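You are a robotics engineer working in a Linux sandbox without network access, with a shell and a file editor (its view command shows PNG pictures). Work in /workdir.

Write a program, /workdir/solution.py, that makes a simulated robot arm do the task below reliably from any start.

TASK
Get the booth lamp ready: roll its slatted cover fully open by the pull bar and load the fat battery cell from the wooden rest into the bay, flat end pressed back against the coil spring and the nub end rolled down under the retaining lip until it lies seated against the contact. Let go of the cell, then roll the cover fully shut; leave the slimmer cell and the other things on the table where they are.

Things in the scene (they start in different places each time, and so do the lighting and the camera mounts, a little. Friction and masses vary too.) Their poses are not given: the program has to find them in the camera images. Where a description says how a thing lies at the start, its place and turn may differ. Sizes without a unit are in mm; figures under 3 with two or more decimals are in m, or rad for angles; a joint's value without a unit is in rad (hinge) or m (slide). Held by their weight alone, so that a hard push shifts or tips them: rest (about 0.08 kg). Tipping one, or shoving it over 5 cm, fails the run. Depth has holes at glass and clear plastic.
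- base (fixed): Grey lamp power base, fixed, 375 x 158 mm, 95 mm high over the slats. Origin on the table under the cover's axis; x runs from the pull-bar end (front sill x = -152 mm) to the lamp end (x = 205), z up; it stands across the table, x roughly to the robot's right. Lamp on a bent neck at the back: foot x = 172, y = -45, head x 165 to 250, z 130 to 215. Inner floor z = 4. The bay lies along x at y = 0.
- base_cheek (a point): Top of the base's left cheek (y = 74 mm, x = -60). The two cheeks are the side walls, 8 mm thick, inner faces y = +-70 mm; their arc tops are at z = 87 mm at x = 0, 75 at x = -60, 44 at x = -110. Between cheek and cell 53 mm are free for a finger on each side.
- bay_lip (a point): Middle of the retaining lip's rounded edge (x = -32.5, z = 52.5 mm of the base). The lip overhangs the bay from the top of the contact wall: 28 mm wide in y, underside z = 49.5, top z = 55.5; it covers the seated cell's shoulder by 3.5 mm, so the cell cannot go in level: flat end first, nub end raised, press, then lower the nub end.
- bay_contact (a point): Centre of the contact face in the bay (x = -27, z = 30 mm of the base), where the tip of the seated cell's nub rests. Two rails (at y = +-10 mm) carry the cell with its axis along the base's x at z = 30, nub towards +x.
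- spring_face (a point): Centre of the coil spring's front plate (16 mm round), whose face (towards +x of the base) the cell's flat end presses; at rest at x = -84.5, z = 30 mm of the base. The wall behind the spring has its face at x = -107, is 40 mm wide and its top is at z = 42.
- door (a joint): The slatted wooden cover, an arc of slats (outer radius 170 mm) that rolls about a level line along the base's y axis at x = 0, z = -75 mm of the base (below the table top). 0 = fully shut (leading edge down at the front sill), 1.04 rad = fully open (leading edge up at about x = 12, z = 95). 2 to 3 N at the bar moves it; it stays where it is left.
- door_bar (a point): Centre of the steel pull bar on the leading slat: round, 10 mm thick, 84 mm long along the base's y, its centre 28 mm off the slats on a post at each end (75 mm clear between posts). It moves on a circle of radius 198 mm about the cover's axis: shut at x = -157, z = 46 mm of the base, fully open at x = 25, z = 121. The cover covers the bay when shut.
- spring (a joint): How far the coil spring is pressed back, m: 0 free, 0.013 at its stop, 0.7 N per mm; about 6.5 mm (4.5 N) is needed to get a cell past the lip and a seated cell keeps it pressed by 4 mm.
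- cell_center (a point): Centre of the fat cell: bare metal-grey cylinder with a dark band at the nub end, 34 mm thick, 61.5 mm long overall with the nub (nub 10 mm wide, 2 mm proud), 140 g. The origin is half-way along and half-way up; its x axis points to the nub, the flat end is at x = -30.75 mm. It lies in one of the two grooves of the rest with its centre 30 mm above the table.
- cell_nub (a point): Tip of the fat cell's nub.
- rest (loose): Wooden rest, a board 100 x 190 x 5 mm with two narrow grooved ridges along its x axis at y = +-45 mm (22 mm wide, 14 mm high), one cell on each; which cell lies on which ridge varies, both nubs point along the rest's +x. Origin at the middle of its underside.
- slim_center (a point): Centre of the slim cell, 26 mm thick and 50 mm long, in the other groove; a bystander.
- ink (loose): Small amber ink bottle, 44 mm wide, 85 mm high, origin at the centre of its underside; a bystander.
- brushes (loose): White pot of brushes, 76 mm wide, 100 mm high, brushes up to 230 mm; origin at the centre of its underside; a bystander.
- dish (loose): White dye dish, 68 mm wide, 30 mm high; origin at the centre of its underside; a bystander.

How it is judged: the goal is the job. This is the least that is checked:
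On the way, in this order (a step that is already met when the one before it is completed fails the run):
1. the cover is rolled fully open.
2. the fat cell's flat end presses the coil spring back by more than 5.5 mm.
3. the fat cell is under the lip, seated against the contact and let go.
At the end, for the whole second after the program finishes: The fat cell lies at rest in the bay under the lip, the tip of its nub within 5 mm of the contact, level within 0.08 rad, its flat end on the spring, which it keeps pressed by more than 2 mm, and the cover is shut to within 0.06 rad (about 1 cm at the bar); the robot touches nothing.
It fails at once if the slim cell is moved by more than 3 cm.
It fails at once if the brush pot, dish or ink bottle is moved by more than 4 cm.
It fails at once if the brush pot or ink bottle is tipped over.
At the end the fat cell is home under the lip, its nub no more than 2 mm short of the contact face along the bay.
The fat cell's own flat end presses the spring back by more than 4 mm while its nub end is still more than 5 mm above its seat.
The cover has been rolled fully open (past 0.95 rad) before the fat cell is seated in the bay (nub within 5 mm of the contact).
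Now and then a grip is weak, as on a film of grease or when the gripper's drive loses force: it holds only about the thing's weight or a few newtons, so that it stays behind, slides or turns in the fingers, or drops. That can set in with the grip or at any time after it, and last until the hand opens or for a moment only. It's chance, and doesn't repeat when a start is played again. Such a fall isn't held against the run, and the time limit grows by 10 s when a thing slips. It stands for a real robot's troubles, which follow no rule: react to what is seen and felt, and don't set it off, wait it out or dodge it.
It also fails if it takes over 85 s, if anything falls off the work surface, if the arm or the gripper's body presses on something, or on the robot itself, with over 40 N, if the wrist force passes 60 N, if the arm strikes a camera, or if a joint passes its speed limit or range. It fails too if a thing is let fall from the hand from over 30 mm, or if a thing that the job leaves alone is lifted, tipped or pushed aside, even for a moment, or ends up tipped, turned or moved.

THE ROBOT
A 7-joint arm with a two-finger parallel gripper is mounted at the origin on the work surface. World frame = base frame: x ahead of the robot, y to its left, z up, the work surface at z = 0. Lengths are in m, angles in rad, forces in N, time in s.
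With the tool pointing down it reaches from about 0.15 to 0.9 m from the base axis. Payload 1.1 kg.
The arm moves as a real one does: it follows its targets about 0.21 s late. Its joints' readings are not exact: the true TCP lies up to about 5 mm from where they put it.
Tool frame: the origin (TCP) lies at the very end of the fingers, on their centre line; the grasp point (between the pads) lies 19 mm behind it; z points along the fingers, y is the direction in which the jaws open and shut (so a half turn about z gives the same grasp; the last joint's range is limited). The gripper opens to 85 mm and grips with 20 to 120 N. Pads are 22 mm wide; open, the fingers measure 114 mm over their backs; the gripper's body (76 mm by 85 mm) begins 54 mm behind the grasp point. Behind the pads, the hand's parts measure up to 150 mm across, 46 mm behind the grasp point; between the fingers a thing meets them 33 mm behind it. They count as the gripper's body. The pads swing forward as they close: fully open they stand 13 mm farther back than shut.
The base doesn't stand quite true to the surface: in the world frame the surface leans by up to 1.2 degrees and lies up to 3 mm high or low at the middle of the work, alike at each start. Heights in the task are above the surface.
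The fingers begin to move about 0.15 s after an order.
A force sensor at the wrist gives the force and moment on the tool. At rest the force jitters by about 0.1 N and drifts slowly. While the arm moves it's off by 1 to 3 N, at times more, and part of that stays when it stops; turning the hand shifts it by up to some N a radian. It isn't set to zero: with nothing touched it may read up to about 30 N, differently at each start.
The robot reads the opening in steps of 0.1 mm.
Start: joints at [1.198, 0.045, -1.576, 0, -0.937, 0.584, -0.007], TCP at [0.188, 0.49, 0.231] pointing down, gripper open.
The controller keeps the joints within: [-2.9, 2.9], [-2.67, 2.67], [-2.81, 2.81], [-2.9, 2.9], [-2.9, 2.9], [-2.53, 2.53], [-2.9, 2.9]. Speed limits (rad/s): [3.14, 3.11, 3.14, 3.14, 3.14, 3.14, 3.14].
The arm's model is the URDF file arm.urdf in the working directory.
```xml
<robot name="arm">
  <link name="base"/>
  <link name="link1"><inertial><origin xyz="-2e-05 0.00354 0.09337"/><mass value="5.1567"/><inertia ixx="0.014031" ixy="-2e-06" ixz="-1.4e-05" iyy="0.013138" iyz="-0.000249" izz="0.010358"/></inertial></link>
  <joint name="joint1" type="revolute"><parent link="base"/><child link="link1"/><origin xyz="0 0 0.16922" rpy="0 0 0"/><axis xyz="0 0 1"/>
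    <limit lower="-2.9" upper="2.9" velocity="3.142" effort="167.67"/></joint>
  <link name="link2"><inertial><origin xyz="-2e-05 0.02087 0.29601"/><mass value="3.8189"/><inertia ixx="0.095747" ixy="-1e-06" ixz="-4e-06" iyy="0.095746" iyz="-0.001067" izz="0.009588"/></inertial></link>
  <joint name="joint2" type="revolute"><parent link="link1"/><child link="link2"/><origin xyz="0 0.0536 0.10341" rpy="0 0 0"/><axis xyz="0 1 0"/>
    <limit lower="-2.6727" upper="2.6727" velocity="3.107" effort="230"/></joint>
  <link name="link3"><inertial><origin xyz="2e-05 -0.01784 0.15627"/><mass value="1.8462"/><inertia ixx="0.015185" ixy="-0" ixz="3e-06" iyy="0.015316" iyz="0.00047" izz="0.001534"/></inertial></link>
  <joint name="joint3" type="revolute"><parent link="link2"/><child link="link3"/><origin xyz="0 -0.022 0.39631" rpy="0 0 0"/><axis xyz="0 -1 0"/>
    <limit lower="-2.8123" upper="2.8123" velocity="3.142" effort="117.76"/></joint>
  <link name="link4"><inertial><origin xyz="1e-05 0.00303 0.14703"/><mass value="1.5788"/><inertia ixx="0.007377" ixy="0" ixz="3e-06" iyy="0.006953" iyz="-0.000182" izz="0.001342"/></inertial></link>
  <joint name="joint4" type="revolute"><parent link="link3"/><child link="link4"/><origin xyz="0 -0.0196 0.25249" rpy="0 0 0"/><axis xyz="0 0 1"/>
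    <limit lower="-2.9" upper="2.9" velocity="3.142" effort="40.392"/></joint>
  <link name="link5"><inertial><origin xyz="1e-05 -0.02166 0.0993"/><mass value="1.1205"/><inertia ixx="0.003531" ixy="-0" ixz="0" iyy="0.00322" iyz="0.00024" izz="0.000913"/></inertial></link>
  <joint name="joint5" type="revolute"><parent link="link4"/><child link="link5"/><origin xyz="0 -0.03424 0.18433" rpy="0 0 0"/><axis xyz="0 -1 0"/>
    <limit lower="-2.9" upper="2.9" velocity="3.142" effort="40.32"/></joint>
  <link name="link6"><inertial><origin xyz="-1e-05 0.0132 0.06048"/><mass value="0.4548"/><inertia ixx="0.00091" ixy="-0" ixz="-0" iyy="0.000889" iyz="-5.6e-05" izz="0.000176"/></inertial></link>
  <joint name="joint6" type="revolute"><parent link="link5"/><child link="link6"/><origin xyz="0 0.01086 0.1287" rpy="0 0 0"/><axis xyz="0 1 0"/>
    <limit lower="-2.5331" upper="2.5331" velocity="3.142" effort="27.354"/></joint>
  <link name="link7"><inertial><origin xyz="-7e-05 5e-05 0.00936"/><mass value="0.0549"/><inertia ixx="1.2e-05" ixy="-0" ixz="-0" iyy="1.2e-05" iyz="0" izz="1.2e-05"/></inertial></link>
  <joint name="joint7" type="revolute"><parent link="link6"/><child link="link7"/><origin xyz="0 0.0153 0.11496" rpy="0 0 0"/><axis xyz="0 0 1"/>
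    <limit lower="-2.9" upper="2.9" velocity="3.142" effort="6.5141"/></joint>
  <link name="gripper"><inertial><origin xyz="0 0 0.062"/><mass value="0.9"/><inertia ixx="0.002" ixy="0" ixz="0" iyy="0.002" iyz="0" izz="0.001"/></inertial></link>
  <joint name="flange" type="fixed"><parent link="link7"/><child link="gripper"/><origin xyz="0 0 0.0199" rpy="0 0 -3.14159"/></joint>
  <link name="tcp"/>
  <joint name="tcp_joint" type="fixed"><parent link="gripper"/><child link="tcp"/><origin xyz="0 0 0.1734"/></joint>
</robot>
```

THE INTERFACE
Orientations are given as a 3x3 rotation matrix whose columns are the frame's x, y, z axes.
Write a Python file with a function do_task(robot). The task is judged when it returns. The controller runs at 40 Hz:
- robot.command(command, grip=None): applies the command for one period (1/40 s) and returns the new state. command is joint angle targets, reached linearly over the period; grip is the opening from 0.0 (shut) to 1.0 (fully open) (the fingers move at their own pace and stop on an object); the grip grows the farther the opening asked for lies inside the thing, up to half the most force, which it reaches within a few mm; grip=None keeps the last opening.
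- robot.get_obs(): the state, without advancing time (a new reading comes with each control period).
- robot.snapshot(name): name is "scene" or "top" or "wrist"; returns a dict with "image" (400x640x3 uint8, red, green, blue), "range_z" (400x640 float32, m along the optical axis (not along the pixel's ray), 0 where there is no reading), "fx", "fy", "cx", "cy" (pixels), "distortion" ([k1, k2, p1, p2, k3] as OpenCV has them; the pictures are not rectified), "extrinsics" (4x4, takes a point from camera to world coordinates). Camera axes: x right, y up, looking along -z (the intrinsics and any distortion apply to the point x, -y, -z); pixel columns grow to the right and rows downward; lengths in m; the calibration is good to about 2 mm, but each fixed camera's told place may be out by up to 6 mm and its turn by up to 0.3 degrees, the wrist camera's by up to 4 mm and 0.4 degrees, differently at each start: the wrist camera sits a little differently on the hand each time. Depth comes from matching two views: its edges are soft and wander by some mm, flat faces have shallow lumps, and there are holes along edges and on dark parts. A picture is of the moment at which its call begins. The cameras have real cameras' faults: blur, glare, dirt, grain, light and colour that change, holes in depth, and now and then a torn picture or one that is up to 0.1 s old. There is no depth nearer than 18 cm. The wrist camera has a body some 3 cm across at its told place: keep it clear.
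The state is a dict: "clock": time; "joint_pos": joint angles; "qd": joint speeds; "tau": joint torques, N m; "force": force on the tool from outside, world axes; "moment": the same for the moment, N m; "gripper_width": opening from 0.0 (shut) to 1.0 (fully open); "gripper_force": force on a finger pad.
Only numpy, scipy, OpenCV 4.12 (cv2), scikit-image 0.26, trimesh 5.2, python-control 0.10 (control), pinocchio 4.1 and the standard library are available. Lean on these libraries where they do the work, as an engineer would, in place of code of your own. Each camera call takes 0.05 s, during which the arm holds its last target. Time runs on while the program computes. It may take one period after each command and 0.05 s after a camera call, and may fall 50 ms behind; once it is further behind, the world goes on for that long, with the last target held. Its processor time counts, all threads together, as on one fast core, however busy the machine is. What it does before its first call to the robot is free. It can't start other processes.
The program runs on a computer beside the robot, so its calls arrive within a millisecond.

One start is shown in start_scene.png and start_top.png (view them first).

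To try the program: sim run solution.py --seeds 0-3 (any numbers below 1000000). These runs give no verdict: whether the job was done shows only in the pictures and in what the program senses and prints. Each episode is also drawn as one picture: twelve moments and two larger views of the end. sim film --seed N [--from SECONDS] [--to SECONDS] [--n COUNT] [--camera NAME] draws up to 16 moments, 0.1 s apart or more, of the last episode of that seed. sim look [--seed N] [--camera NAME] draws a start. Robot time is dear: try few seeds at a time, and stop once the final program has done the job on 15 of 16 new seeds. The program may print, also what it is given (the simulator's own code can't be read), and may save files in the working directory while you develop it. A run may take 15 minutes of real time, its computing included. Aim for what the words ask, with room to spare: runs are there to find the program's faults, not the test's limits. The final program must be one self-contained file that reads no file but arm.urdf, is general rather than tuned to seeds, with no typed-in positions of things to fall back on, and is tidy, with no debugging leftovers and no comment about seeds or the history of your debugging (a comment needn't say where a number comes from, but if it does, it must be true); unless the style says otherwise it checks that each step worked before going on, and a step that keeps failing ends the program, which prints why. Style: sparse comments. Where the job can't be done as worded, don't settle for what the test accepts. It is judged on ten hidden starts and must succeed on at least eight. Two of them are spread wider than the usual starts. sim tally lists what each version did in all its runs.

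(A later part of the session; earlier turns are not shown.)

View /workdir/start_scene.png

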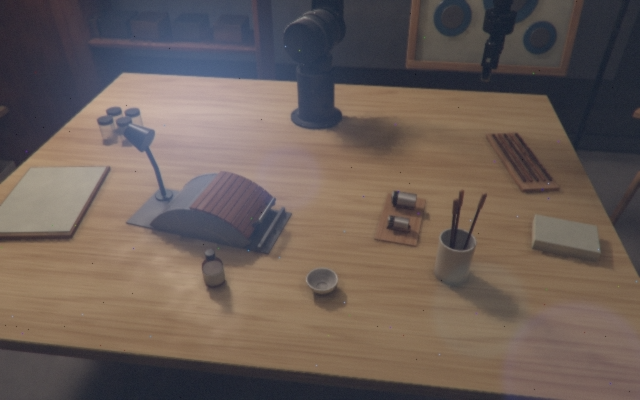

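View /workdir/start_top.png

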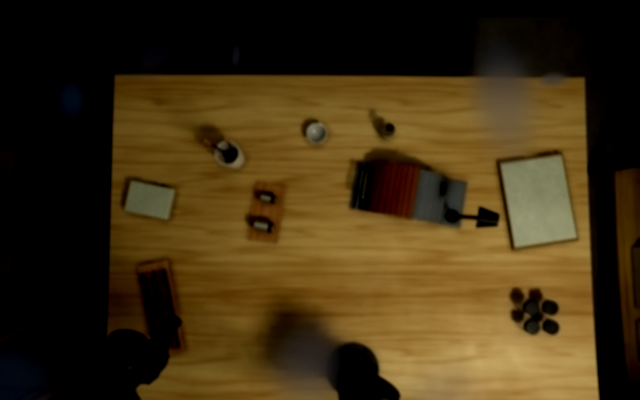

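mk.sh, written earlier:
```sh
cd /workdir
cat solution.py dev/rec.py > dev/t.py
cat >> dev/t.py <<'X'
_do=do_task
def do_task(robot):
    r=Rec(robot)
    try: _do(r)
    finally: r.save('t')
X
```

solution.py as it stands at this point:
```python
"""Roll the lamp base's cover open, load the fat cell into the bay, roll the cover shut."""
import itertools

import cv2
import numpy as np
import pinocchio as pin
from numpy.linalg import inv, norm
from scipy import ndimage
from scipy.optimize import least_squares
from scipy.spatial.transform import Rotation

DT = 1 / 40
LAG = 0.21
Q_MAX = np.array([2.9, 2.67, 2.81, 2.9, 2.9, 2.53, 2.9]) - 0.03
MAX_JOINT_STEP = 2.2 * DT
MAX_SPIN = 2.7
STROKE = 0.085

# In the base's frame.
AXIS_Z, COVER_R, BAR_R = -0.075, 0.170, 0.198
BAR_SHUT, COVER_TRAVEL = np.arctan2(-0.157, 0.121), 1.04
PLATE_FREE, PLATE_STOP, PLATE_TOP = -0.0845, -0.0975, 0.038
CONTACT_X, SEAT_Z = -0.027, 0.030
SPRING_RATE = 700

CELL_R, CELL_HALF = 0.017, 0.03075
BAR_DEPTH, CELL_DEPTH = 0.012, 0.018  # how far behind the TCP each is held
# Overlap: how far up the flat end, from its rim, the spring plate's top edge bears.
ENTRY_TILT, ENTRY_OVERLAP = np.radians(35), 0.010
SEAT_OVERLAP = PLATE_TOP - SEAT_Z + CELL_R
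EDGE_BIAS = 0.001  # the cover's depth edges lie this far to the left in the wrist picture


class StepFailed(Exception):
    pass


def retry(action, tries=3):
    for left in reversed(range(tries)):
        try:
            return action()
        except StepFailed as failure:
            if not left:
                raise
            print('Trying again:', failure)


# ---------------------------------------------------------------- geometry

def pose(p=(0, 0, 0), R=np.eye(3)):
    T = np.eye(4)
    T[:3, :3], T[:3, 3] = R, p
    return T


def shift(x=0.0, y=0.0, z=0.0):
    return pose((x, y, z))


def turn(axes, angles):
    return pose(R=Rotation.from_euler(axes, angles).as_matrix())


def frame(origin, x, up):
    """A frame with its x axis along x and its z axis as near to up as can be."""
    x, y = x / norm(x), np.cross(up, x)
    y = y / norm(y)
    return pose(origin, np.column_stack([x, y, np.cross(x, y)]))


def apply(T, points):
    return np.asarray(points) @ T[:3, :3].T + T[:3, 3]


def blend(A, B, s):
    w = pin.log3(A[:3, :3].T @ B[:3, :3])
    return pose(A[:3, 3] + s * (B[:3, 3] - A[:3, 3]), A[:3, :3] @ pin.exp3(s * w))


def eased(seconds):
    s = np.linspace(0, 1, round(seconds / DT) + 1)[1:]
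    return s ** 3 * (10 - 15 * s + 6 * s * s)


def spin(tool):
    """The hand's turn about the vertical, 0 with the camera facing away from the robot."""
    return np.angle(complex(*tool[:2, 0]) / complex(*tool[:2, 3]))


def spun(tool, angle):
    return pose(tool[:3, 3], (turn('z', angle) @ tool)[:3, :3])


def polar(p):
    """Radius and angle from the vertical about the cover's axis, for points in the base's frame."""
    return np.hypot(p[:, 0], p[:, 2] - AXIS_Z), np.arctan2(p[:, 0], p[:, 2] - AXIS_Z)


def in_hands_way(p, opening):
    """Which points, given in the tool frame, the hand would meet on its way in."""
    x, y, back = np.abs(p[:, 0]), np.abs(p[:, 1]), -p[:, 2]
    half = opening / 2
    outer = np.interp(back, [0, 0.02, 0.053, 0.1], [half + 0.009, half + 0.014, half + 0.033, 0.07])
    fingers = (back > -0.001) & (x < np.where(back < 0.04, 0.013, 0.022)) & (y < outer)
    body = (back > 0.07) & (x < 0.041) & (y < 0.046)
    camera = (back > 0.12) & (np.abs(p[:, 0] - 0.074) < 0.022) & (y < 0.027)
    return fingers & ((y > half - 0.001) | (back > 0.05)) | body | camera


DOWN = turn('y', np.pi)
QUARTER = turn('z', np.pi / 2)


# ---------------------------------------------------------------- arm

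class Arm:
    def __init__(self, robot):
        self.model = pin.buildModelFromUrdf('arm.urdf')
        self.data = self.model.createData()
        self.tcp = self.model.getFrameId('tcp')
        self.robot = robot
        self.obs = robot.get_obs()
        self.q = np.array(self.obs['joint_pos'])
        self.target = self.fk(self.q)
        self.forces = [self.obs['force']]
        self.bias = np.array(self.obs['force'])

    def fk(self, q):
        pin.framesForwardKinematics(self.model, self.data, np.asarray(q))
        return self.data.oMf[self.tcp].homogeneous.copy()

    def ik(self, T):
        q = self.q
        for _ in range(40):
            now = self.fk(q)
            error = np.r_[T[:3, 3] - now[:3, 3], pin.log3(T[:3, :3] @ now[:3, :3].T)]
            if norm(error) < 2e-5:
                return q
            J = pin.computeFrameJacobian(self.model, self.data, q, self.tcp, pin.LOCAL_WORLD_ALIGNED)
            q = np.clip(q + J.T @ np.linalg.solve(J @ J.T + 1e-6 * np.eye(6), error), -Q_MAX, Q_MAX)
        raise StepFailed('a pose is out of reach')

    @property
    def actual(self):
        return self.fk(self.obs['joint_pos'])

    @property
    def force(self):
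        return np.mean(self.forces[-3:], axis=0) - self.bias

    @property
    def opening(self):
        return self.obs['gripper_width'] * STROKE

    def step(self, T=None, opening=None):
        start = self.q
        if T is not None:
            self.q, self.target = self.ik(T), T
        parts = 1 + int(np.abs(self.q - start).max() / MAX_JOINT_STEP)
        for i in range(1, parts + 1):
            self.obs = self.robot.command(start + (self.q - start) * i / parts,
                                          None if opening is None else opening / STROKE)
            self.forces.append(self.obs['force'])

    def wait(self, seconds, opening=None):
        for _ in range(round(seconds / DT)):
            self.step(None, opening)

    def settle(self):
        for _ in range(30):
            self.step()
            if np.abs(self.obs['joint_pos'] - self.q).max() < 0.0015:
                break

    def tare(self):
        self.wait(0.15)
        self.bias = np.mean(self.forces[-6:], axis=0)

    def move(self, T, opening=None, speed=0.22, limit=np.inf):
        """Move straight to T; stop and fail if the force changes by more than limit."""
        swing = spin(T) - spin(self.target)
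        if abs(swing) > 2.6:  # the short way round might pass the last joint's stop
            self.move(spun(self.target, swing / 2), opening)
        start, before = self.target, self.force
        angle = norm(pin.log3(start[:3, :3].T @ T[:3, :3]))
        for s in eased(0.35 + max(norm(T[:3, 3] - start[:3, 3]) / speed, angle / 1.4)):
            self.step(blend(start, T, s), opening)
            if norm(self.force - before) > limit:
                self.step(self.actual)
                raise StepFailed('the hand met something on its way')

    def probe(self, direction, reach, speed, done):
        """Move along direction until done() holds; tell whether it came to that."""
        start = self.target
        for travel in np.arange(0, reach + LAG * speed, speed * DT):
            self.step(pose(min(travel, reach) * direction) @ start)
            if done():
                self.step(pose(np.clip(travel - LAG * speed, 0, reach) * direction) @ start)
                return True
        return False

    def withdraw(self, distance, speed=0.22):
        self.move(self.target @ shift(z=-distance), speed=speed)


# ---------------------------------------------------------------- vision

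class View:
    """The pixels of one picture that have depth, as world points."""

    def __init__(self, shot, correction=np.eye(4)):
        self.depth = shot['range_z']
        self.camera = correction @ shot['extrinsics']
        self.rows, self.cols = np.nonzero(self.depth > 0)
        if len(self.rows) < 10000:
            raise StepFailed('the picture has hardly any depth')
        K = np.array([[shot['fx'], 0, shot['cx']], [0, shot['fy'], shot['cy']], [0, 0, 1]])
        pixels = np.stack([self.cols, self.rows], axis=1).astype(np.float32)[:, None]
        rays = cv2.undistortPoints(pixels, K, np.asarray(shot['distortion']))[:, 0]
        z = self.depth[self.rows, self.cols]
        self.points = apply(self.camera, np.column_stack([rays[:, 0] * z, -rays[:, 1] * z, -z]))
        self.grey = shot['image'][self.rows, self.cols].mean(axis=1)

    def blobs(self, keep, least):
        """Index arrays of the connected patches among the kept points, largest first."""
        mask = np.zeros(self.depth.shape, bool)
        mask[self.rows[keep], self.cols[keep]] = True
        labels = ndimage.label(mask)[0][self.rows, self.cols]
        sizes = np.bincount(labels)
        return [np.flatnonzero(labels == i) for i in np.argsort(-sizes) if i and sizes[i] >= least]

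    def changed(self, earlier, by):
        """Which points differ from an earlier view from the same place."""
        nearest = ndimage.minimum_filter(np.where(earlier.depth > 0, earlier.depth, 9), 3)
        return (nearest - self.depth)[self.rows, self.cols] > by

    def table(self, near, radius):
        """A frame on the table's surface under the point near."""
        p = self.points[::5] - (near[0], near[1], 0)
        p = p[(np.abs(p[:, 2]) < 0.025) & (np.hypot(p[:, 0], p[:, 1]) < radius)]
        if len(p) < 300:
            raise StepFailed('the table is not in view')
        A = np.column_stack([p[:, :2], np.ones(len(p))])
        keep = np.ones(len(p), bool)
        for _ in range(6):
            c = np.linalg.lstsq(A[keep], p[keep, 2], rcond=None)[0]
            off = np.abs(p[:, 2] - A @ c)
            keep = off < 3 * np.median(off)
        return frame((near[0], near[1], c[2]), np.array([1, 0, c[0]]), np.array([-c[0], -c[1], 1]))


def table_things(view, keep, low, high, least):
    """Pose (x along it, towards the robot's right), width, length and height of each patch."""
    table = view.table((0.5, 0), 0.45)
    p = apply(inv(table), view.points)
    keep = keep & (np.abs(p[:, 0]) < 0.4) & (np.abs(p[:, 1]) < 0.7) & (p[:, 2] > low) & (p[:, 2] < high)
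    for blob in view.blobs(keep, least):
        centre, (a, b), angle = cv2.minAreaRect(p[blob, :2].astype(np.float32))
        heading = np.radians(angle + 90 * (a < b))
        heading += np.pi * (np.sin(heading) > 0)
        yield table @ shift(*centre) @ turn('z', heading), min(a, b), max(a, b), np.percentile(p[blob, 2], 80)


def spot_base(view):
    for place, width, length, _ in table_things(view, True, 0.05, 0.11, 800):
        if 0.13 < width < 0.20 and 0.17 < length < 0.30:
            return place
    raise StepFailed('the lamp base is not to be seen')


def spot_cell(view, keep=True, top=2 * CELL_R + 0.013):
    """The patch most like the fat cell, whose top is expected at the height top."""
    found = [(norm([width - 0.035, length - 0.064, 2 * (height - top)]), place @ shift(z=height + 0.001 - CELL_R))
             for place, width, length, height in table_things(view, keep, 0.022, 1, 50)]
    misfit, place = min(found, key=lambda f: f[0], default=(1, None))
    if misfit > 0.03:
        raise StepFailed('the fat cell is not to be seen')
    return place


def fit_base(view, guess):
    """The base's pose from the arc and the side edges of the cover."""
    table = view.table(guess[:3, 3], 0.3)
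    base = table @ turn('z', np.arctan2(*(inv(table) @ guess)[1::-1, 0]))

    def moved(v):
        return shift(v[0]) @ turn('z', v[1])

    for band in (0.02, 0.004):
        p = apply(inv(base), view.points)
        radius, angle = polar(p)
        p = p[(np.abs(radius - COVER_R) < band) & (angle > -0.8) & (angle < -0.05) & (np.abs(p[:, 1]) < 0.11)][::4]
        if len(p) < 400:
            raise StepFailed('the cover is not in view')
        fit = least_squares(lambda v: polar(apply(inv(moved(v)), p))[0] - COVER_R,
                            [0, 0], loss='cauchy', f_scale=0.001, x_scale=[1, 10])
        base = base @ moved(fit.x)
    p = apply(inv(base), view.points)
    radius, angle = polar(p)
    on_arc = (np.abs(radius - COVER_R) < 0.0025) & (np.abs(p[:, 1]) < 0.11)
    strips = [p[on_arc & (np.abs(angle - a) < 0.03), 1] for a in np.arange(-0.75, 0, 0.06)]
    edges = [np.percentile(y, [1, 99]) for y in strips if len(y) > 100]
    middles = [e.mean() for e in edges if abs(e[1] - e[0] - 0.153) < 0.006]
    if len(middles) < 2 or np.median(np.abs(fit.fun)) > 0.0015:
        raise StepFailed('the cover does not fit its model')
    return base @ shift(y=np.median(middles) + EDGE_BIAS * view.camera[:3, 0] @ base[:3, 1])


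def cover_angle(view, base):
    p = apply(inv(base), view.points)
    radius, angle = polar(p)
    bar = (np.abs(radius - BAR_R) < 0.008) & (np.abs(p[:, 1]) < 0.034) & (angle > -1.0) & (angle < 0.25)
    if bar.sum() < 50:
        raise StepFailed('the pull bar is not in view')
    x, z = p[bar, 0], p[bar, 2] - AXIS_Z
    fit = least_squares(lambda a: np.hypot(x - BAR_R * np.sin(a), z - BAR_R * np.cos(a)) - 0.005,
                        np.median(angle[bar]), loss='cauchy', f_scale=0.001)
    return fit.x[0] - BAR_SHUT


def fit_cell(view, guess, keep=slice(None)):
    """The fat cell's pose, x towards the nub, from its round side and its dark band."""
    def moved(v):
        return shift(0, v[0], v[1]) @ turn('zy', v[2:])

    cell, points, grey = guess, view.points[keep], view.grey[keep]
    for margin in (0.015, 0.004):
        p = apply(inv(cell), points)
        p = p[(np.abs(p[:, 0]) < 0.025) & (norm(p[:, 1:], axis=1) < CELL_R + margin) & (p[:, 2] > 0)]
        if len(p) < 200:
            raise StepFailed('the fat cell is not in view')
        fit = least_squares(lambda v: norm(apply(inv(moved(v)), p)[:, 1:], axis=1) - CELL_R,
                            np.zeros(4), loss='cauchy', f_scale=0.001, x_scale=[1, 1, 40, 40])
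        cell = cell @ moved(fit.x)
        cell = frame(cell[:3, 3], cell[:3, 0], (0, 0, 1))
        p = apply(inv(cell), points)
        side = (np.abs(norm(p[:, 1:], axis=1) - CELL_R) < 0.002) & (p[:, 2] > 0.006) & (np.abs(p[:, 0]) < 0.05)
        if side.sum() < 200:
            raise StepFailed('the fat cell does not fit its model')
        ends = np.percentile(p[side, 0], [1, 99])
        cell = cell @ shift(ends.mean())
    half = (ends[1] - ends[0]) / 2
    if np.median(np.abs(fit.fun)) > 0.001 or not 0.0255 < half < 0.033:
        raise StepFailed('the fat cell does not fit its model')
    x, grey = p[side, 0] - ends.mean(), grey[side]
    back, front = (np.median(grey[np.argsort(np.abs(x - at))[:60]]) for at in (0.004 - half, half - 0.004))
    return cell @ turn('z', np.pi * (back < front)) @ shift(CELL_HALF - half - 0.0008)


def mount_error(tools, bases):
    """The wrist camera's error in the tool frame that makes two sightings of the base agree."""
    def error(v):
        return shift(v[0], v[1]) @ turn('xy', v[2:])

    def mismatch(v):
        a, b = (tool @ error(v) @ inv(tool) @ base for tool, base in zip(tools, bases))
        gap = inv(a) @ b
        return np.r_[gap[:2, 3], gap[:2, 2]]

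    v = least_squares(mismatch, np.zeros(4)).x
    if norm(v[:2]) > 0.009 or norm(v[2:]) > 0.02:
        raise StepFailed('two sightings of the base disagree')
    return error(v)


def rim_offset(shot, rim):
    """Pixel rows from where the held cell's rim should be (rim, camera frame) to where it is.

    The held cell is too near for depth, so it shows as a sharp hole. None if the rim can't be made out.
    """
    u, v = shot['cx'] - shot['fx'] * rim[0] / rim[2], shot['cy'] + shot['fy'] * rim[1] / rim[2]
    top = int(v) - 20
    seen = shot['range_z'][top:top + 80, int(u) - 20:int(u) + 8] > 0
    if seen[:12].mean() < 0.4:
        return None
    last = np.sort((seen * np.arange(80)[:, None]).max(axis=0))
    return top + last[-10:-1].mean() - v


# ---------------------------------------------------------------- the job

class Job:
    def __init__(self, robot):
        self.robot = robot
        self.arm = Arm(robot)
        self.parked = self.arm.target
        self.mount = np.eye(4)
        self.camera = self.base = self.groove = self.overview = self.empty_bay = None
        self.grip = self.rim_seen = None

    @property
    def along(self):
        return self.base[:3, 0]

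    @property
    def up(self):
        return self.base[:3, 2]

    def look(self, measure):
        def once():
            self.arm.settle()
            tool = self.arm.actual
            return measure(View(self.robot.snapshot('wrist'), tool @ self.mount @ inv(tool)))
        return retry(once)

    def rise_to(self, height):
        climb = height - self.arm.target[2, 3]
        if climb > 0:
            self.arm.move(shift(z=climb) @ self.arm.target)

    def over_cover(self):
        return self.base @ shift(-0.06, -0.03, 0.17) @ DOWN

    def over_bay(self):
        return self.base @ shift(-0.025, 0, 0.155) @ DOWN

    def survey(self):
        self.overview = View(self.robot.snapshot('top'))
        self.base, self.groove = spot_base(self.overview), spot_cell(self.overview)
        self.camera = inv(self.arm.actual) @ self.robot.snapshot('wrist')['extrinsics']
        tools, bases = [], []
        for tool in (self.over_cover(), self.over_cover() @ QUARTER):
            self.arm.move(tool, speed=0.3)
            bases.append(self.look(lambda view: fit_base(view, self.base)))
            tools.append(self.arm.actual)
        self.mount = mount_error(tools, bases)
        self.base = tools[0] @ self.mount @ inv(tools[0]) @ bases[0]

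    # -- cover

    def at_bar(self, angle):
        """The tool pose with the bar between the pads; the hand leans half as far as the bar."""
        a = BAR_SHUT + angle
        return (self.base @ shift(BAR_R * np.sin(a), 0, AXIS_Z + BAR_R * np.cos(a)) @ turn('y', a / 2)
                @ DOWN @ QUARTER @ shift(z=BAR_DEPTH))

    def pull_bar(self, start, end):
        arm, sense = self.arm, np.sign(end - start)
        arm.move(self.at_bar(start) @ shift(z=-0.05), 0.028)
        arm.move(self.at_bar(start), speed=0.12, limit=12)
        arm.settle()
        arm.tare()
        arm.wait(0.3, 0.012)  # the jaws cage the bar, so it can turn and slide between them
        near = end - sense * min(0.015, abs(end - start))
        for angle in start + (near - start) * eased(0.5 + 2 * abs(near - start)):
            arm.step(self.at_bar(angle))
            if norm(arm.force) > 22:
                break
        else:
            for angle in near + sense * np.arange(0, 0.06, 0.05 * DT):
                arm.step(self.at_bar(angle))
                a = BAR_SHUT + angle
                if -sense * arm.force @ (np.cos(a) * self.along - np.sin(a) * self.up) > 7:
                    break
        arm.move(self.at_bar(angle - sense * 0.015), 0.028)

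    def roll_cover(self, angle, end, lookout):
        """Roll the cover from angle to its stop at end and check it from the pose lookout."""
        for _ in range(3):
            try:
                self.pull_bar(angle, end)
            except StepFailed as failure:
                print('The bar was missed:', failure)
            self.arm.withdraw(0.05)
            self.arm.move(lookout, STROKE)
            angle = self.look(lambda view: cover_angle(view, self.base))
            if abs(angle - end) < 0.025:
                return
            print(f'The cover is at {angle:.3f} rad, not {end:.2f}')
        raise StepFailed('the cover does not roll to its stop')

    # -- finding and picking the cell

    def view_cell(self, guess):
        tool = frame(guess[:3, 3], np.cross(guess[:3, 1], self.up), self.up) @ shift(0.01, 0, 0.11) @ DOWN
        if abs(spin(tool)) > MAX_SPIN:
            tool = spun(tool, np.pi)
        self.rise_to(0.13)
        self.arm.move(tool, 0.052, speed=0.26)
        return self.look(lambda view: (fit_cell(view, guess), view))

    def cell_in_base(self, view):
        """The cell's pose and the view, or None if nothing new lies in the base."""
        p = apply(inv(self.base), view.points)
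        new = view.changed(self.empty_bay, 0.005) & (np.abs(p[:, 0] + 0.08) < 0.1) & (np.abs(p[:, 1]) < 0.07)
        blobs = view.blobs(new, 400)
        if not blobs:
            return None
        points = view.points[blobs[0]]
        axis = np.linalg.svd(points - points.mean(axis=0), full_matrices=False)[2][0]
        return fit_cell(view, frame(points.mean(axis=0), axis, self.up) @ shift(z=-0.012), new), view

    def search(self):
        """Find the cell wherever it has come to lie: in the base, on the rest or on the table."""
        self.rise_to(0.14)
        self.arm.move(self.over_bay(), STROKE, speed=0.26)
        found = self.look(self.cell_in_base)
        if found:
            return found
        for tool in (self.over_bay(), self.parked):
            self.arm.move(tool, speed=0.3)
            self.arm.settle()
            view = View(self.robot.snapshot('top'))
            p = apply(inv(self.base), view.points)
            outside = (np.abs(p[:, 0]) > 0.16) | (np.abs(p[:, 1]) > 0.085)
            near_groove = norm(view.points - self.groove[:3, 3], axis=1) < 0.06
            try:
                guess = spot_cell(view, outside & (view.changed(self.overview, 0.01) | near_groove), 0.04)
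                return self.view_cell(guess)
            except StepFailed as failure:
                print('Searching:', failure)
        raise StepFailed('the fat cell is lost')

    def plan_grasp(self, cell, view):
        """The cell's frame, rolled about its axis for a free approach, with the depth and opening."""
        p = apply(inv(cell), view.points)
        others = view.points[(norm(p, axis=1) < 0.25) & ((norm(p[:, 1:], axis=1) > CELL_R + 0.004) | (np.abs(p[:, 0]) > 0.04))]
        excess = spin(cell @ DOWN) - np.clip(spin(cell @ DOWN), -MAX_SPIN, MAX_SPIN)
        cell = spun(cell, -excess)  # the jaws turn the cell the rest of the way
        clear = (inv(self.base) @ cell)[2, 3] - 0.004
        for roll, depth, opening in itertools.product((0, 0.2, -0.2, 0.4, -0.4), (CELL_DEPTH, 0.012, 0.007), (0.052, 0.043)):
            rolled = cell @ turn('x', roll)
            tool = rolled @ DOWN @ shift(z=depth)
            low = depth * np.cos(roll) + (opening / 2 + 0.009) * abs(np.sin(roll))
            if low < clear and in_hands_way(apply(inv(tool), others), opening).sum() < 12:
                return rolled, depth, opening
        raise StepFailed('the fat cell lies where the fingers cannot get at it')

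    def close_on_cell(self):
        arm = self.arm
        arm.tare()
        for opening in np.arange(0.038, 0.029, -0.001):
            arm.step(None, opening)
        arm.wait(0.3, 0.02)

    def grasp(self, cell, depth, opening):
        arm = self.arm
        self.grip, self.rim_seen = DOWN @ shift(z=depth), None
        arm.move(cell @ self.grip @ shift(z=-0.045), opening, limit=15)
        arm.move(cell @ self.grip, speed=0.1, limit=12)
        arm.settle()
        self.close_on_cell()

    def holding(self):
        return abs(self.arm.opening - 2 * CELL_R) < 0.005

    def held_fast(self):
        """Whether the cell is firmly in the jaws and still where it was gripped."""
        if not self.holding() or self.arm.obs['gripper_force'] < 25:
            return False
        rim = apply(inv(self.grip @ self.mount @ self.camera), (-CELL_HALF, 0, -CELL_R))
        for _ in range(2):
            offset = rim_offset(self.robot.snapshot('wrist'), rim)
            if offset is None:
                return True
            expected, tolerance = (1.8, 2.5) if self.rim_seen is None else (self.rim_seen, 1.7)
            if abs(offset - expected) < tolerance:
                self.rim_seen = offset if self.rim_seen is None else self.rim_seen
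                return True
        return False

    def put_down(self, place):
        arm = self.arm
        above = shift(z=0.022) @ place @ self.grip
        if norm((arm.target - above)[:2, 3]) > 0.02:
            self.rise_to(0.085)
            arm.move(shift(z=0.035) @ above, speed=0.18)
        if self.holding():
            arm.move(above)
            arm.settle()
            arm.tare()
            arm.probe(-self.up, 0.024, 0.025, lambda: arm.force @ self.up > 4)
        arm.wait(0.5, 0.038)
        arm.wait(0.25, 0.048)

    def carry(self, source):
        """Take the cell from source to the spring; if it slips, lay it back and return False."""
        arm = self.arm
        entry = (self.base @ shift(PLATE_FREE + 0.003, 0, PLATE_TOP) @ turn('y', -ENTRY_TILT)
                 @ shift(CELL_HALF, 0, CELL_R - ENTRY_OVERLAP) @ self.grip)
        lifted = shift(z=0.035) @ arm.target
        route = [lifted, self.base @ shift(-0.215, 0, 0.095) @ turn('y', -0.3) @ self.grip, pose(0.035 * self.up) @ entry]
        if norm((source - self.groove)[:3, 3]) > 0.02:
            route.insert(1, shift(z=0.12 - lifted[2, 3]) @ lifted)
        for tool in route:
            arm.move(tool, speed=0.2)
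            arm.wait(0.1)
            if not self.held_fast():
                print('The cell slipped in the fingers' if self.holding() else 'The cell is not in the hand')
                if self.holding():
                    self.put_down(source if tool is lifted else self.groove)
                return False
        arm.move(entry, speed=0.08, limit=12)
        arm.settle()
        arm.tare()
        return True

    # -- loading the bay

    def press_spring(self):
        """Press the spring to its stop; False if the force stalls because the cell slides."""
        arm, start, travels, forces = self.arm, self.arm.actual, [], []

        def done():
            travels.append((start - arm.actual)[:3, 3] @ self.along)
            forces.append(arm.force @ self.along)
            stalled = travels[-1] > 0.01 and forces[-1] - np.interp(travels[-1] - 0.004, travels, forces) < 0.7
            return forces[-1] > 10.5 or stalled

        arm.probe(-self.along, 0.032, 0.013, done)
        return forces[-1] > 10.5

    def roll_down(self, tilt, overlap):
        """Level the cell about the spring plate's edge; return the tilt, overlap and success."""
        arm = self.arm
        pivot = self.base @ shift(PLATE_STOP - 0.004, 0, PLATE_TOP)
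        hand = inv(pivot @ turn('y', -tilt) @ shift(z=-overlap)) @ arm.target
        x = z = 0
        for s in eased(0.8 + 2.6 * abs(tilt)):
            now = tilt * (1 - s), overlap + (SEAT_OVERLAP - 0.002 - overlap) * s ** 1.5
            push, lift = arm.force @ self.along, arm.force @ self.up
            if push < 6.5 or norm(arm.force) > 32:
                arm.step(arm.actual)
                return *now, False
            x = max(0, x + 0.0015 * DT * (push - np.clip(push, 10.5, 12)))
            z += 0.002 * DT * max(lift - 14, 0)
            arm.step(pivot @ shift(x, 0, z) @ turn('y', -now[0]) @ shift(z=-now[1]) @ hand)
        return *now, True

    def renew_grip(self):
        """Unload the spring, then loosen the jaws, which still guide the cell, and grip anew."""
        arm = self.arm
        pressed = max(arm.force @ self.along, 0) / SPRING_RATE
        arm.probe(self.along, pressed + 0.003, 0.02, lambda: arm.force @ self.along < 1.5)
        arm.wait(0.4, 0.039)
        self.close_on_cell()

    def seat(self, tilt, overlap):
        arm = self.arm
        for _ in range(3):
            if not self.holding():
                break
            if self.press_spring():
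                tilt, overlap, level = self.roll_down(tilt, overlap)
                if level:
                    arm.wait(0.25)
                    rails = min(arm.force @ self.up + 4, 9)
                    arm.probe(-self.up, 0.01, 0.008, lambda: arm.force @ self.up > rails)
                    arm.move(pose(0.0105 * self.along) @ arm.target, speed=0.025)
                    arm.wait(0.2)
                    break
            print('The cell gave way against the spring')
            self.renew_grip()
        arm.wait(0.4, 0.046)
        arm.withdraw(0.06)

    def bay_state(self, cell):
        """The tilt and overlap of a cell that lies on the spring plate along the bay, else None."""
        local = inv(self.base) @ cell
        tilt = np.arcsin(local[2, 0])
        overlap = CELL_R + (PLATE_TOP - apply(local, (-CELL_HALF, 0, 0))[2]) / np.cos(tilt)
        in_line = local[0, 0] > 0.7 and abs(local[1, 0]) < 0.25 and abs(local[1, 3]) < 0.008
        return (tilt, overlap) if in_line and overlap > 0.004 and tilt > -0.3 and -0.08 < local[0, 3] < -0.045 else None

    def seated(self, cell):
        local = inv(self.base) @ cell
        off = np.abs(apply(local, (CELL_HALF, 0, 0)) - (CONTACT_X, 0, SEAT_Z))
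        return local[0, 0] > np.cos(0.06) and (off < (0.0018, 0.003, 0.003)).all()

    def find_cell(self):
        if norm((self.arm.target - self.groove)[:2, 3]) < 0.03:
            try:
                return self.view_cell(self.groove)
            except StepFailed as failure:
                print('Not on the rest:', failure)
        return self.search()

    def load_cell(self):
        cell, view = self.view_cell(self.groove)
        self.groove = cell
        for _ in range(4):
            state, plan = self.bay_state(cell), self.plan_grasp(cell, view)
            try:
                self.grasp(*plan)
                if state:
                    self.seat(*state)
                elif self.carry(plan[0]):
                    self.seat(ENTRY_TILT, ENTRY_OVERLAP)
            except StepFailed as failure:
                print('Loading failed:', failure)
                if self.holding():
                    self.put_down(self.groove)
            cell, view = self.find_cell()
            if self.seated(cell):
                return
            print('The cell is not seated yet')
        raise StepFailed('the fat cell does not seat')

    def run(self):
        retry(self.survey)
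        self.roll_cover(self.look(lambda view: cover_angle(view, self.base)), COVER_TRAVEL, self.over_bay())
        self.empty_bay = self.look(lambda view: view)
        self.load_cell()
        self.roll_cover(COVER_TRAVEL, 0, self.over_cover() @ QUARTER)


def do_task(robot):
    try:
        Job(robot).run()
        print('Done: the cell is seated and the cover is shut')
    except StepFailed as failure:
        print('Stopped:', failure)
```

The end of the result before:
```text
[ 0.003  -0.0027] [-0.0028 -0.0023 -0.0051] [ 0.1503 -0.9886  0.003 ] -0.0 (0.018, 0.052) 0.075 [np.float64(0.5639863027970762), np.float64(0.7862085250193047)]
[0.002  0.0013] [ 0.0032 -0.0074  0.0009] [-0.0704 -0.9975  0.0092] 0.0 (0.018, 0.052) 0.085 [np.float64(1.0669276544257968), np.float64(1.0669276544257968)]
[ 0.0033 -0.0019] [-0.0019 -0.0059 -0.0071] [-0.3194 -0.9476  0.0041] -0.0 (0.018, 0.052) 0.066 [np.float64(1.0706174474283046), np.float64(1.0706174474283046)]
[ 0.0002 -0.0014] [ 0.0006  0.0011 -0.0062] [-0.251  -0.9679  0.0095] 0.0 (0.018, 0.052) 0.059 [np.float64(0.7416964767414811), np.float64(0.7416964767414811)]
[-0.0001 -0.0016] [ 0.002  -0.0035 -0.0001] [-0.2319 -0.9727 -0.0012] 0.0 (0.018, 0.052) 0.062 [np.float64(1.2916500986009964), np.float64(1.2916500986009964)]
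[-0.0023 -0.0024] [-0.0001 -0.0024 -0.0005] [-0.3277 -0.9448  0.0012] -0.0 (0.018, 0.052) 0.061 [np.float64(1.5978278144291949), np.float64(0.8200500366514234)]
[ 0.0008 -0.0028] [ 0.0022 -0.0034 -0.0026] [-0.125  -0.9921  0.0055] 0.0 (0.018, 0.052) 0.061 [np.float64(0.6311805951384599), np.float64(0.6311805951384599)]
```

```bash
cd /workdir; mkdir -p data/old; mv data/t_* data/old; sh dev/mk.sh; sim run dev/t.py --seeds 7-8; python - <<'E'
import pickle,glob
d=pickle.load(open(sorted(glob.glob('/workdir/data/t_*'))[0],'rb'));L=d['log']
i=[k for k,(q,g,o) in enumerate(L) if o['gripper_force']>40][0]
for q,g,o in L[i-16:i+6]:print(o['clock'],g and round(g*85,1),round(o['gripper_width']*85,2),round(o['gripper_force'],1),(o['force']-L[i-16][2]['force']).round(1))
print([(i,n,round(o['clock'],1)) for i,(n,o,s) in enumerate(d['snaps'])])
E
```

```text
seed 7: ran (42.7 s, 0.17 s of it while the program computed)
  peaks (forces smoothed over 0.04 s; joint_speed as a share of its limit): {'wrist_N': 17.41, 'joint_speed': 0.58}
  printed:
    Done: the cell is seated and the cover is shut
    data/t_216570901.pkl
seed 8: ran (41.36 s, 0.18 s of it while the program computed)
  peaks (forces smoothed over 0.04 s; joint_speed as a share of its limit): {'wrist_N': 18.83, 'joint_speed': 0.58}
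  printed:
    Done: the cell is seated and the cover is shut
    data/t_216570981.pkl
seed 7 drawn, picture: /workdir/pics/film_15_7.png
seed 8 drawn, picture: /workdir/pics/film_15_8.png
2 run
17.975 None 51.98 0.0 [0. 0. 0.]
18.0 None 51.98 0.0 [-0.  -0.1  0.2]
18.025 None 51.98 0.0 [-0.1 -0.2  0.2]
18.05 38.0 51.98 0.0 [-0.  -0.1  0.2]
18.075 37.0 51.98 0.0 [-0.1 -0.1  0.1]
18.1 36.0 51.98 0.0 [-0.1 -0.1  0.1]
18.125 35.0 51.98 0.0 [-0.3 -0.   0.1]
18.15 34.0 51.98 0.0 [-0.3 -0.   0.1]
18.175 33.0 51.98 0.0 [-0.2 -0.1  0.1]
18.2 32.0 49.56 0.0 [-0.1 -0.1 -0. ]
18.225 31.0 46.12 0.0 [-0.2 -0.1  0.1]
18.25 30.0 42.55 0.0 [-0.1 -0.2  0. ]
18.275 20.0 38.86 0.0 [-0.3 -0.3  0. ]
18.3 20.0 35.29 0.0 [-0.2 -0.2  0.1]
18.325 20.0 33.51 8.6 [-0.6 -0.3  3.2]
18.35 20.0 32.74 34.6 [-2.  -1.1  8.7]
18.375 20.0 32.23 57.6 [-3.2 -1.7 14.1]
18.4 20.0 32.23 58.1 [-3.2 -1.7 14.5]
18.425 20.0 32.23 58.1 [-3.2 -1.8 14.6]
18.45 20.0 32.23 58.1 [-3.3 -1.7 14.6]
18.475 20.0 32.23 58.1 [-3.2 -1.8 14.5]
18.5 20.0 32.23 58.1 [-3.2 -1.8 14.6]
[(0, 'top', 0.0), (1, 'wrist', 0.1), (2, 'wrist', 3.2), (3, 'wrist', 5.2), (4, 'wrist', 5.2), (5, 'wrist', 13.4), (6, 'wrist', 13.5), (7, 'wrist', 16.0), (8, 'wrist', 19.2), (9, 'wrist', 20.8), (10, 'wrist', 22.1), (11, 'wrist', 32.5), (12, 'wrist', 41.4)]
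```

```bash
cd /workdir; python - <<'E'
s=open('solution.py').read()
s=s.replace("""        arm.tare()
        for opening in np.arange(0.038, 0.029, -0.001):
""","""        arm.step(None, 0.038)
        arm.tare()
        for opening in np.arange(0.037, 0.031, -0.0008):
""")
open('solution.py','w').write(s)
E
cat > dev/inj.py <<'E'
class Inj:
    def __init__(s,r,onset,dur,force): s.r=r;s.p=(onset,dur,force);s.g=1;s.t0=None;s.done=False;s.c=None;s.o=None;s.n=0
    def get_obs(s): return s.r.get_obs()
    def snapshot(s,n): return s.r.snapshot(n)
    def command(s,q,grip=None):
        if grip is not None: s.g=grip
        g=s.g;on=False
        if s.o is not None and not s.done:
            t=s.o['clock'];onset,dur,force=s.p
            if s.t0 is None and s.o['gripper_force']>40 and s.o['gripper_width']>.3: s.t0=t
            if s.t0 is not None and t>=s.t0+onset:
                if t>s.t0+onset+dur or s.g*85>35: s.done=True;print('[inj] end',round(t,2))
                else:
                    on=True;s.n+=1
                    if s.c is None: s.c=C0 if force else 35.5;print('[inj] start',round(t,2))
                    if force and s.n>9: s.c+=np.clip(0.004*(s.o['gripper_force']-force),-.01,.05)
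                    if s.n%12==0 and s.n<100: print('[inj]',round(t,2),round(s.c,2),round(s.o['gripper_force'],2),round(s.o['gripper_width']*85,2))
                    g=s.c/85
        s.o=s.r.command(q,g)
        return dict(s.o,gripper_force=58.,gripper_width=32.2/85) if on else s.o
E
cat > dev/mki.sh <<'E'
cd /workdir
cat solution.py dev/rec.py dev/inj.py > dev/i$1.py
cat >> dev/i$1.py <<X
C0=${5:-33.6}
_do=do_task
def do_task(robot):
    r=Rec(Inj(robot,$2,$3,$4))
    try: _do(r)
    finally: r.save('i$1')
X
E
sh dev/mki.sh 1 0 99 0; sh dev/mki.sh 2 4.2 99 2.5; sh dev/mki.sh 3 1.5 0.3 0
sim run dev/i1.py --seeds 9;  sim run dev/i2.py --seeds 10; sim run dev/i3.py --seeds 11
```

```text
seed 9: ran (50.3 s, 0.15 s of it while the program computed)
  peaks (forces smoothed over 0.04 s; joint_speed as a share of its limit): {'wrist_N': 18.08, 'joint_speed': 0.58}
  printed:
    [inj] start 18.52
    [inj] 18.8 35.5 0.0 35.54
    [inj] 19.1 35.5 0.07 35.54
    The cell slipped in the fingers
    [inj] 19.5 35.5 0.0 35.54
    [inj] 19.8 35.5 0.0 35.54
    [inj] 20.1 35.5 0.0 35.54
    [inj] 20.4 35.5 0.0 35.54
    [inj] 20.7 35.5 0.0 35.54
    [inj] 21.0 35.5 0.0 35.54
    [inj] end 21.45
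    The cell is not seated yet
    Done: the cell is seated and the cover is shut
    data/i1_216680784.pkl
seed 9 drawn, picture: /workdir/pics/film_16_9.png
1 run
seed 10: ran (40.57 s, 0.72 s of it while the program computed)
  peaks (forces smoothed over 0.04 s; joint_speed as a share of its limit): {'wrist_N': 34.06, 'joint_speed': 0.58}
  printed:
    [inj] start 22.52
    [inj] 22.79 33.63 5.09 33.63
    [inj] 23.09 33.72 3.05 33.63
    [inj] 23.39 33.71 2.12 33.76
    [inj] 23.69 33.69 2.12 33.76
    [inj] 23.99 33.67 2.2 33.76
    [inj] 24.29 33.67 2.43 33.76
    [inj] 24.59 33.67 2.56 33.76
    The cell gave way against the spring
    [inj] 24.89 33.67 2.57 33.76
    [inj] end 25.14
    The cell gave way against the spring
    The cell gave way against the spring
    Trying again: the fat cell does not fit its model
    Trying again: the fat cell does not fit its model
    Stopped: the fat cell does not fit its model
    data/i2_216746803.pkl
seed 10 drawn, picture: /workdir/pics/film_17_10.png
1 run
seed 11: ran (52.9 s, 0.23 s of it while the program computed)
  peaks (forces smoothed over 0.04 s; joint_speed as a share of its limit): {'wrist_N': 16.38, 'joint_speed': 0.58}
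  printed:
    [inj] start 19.95
    [inj] 20.23 35.5 0.0 35.54
    [inj] end 20.27
    The cell is not in the hand
    The cell is not seated yet
    Done: the cell is seated and the cover is shut
    data/i3_216831139.pkl
seed 11 drawn, picture: /workdir/pics/film_18_11.png
1 run
```

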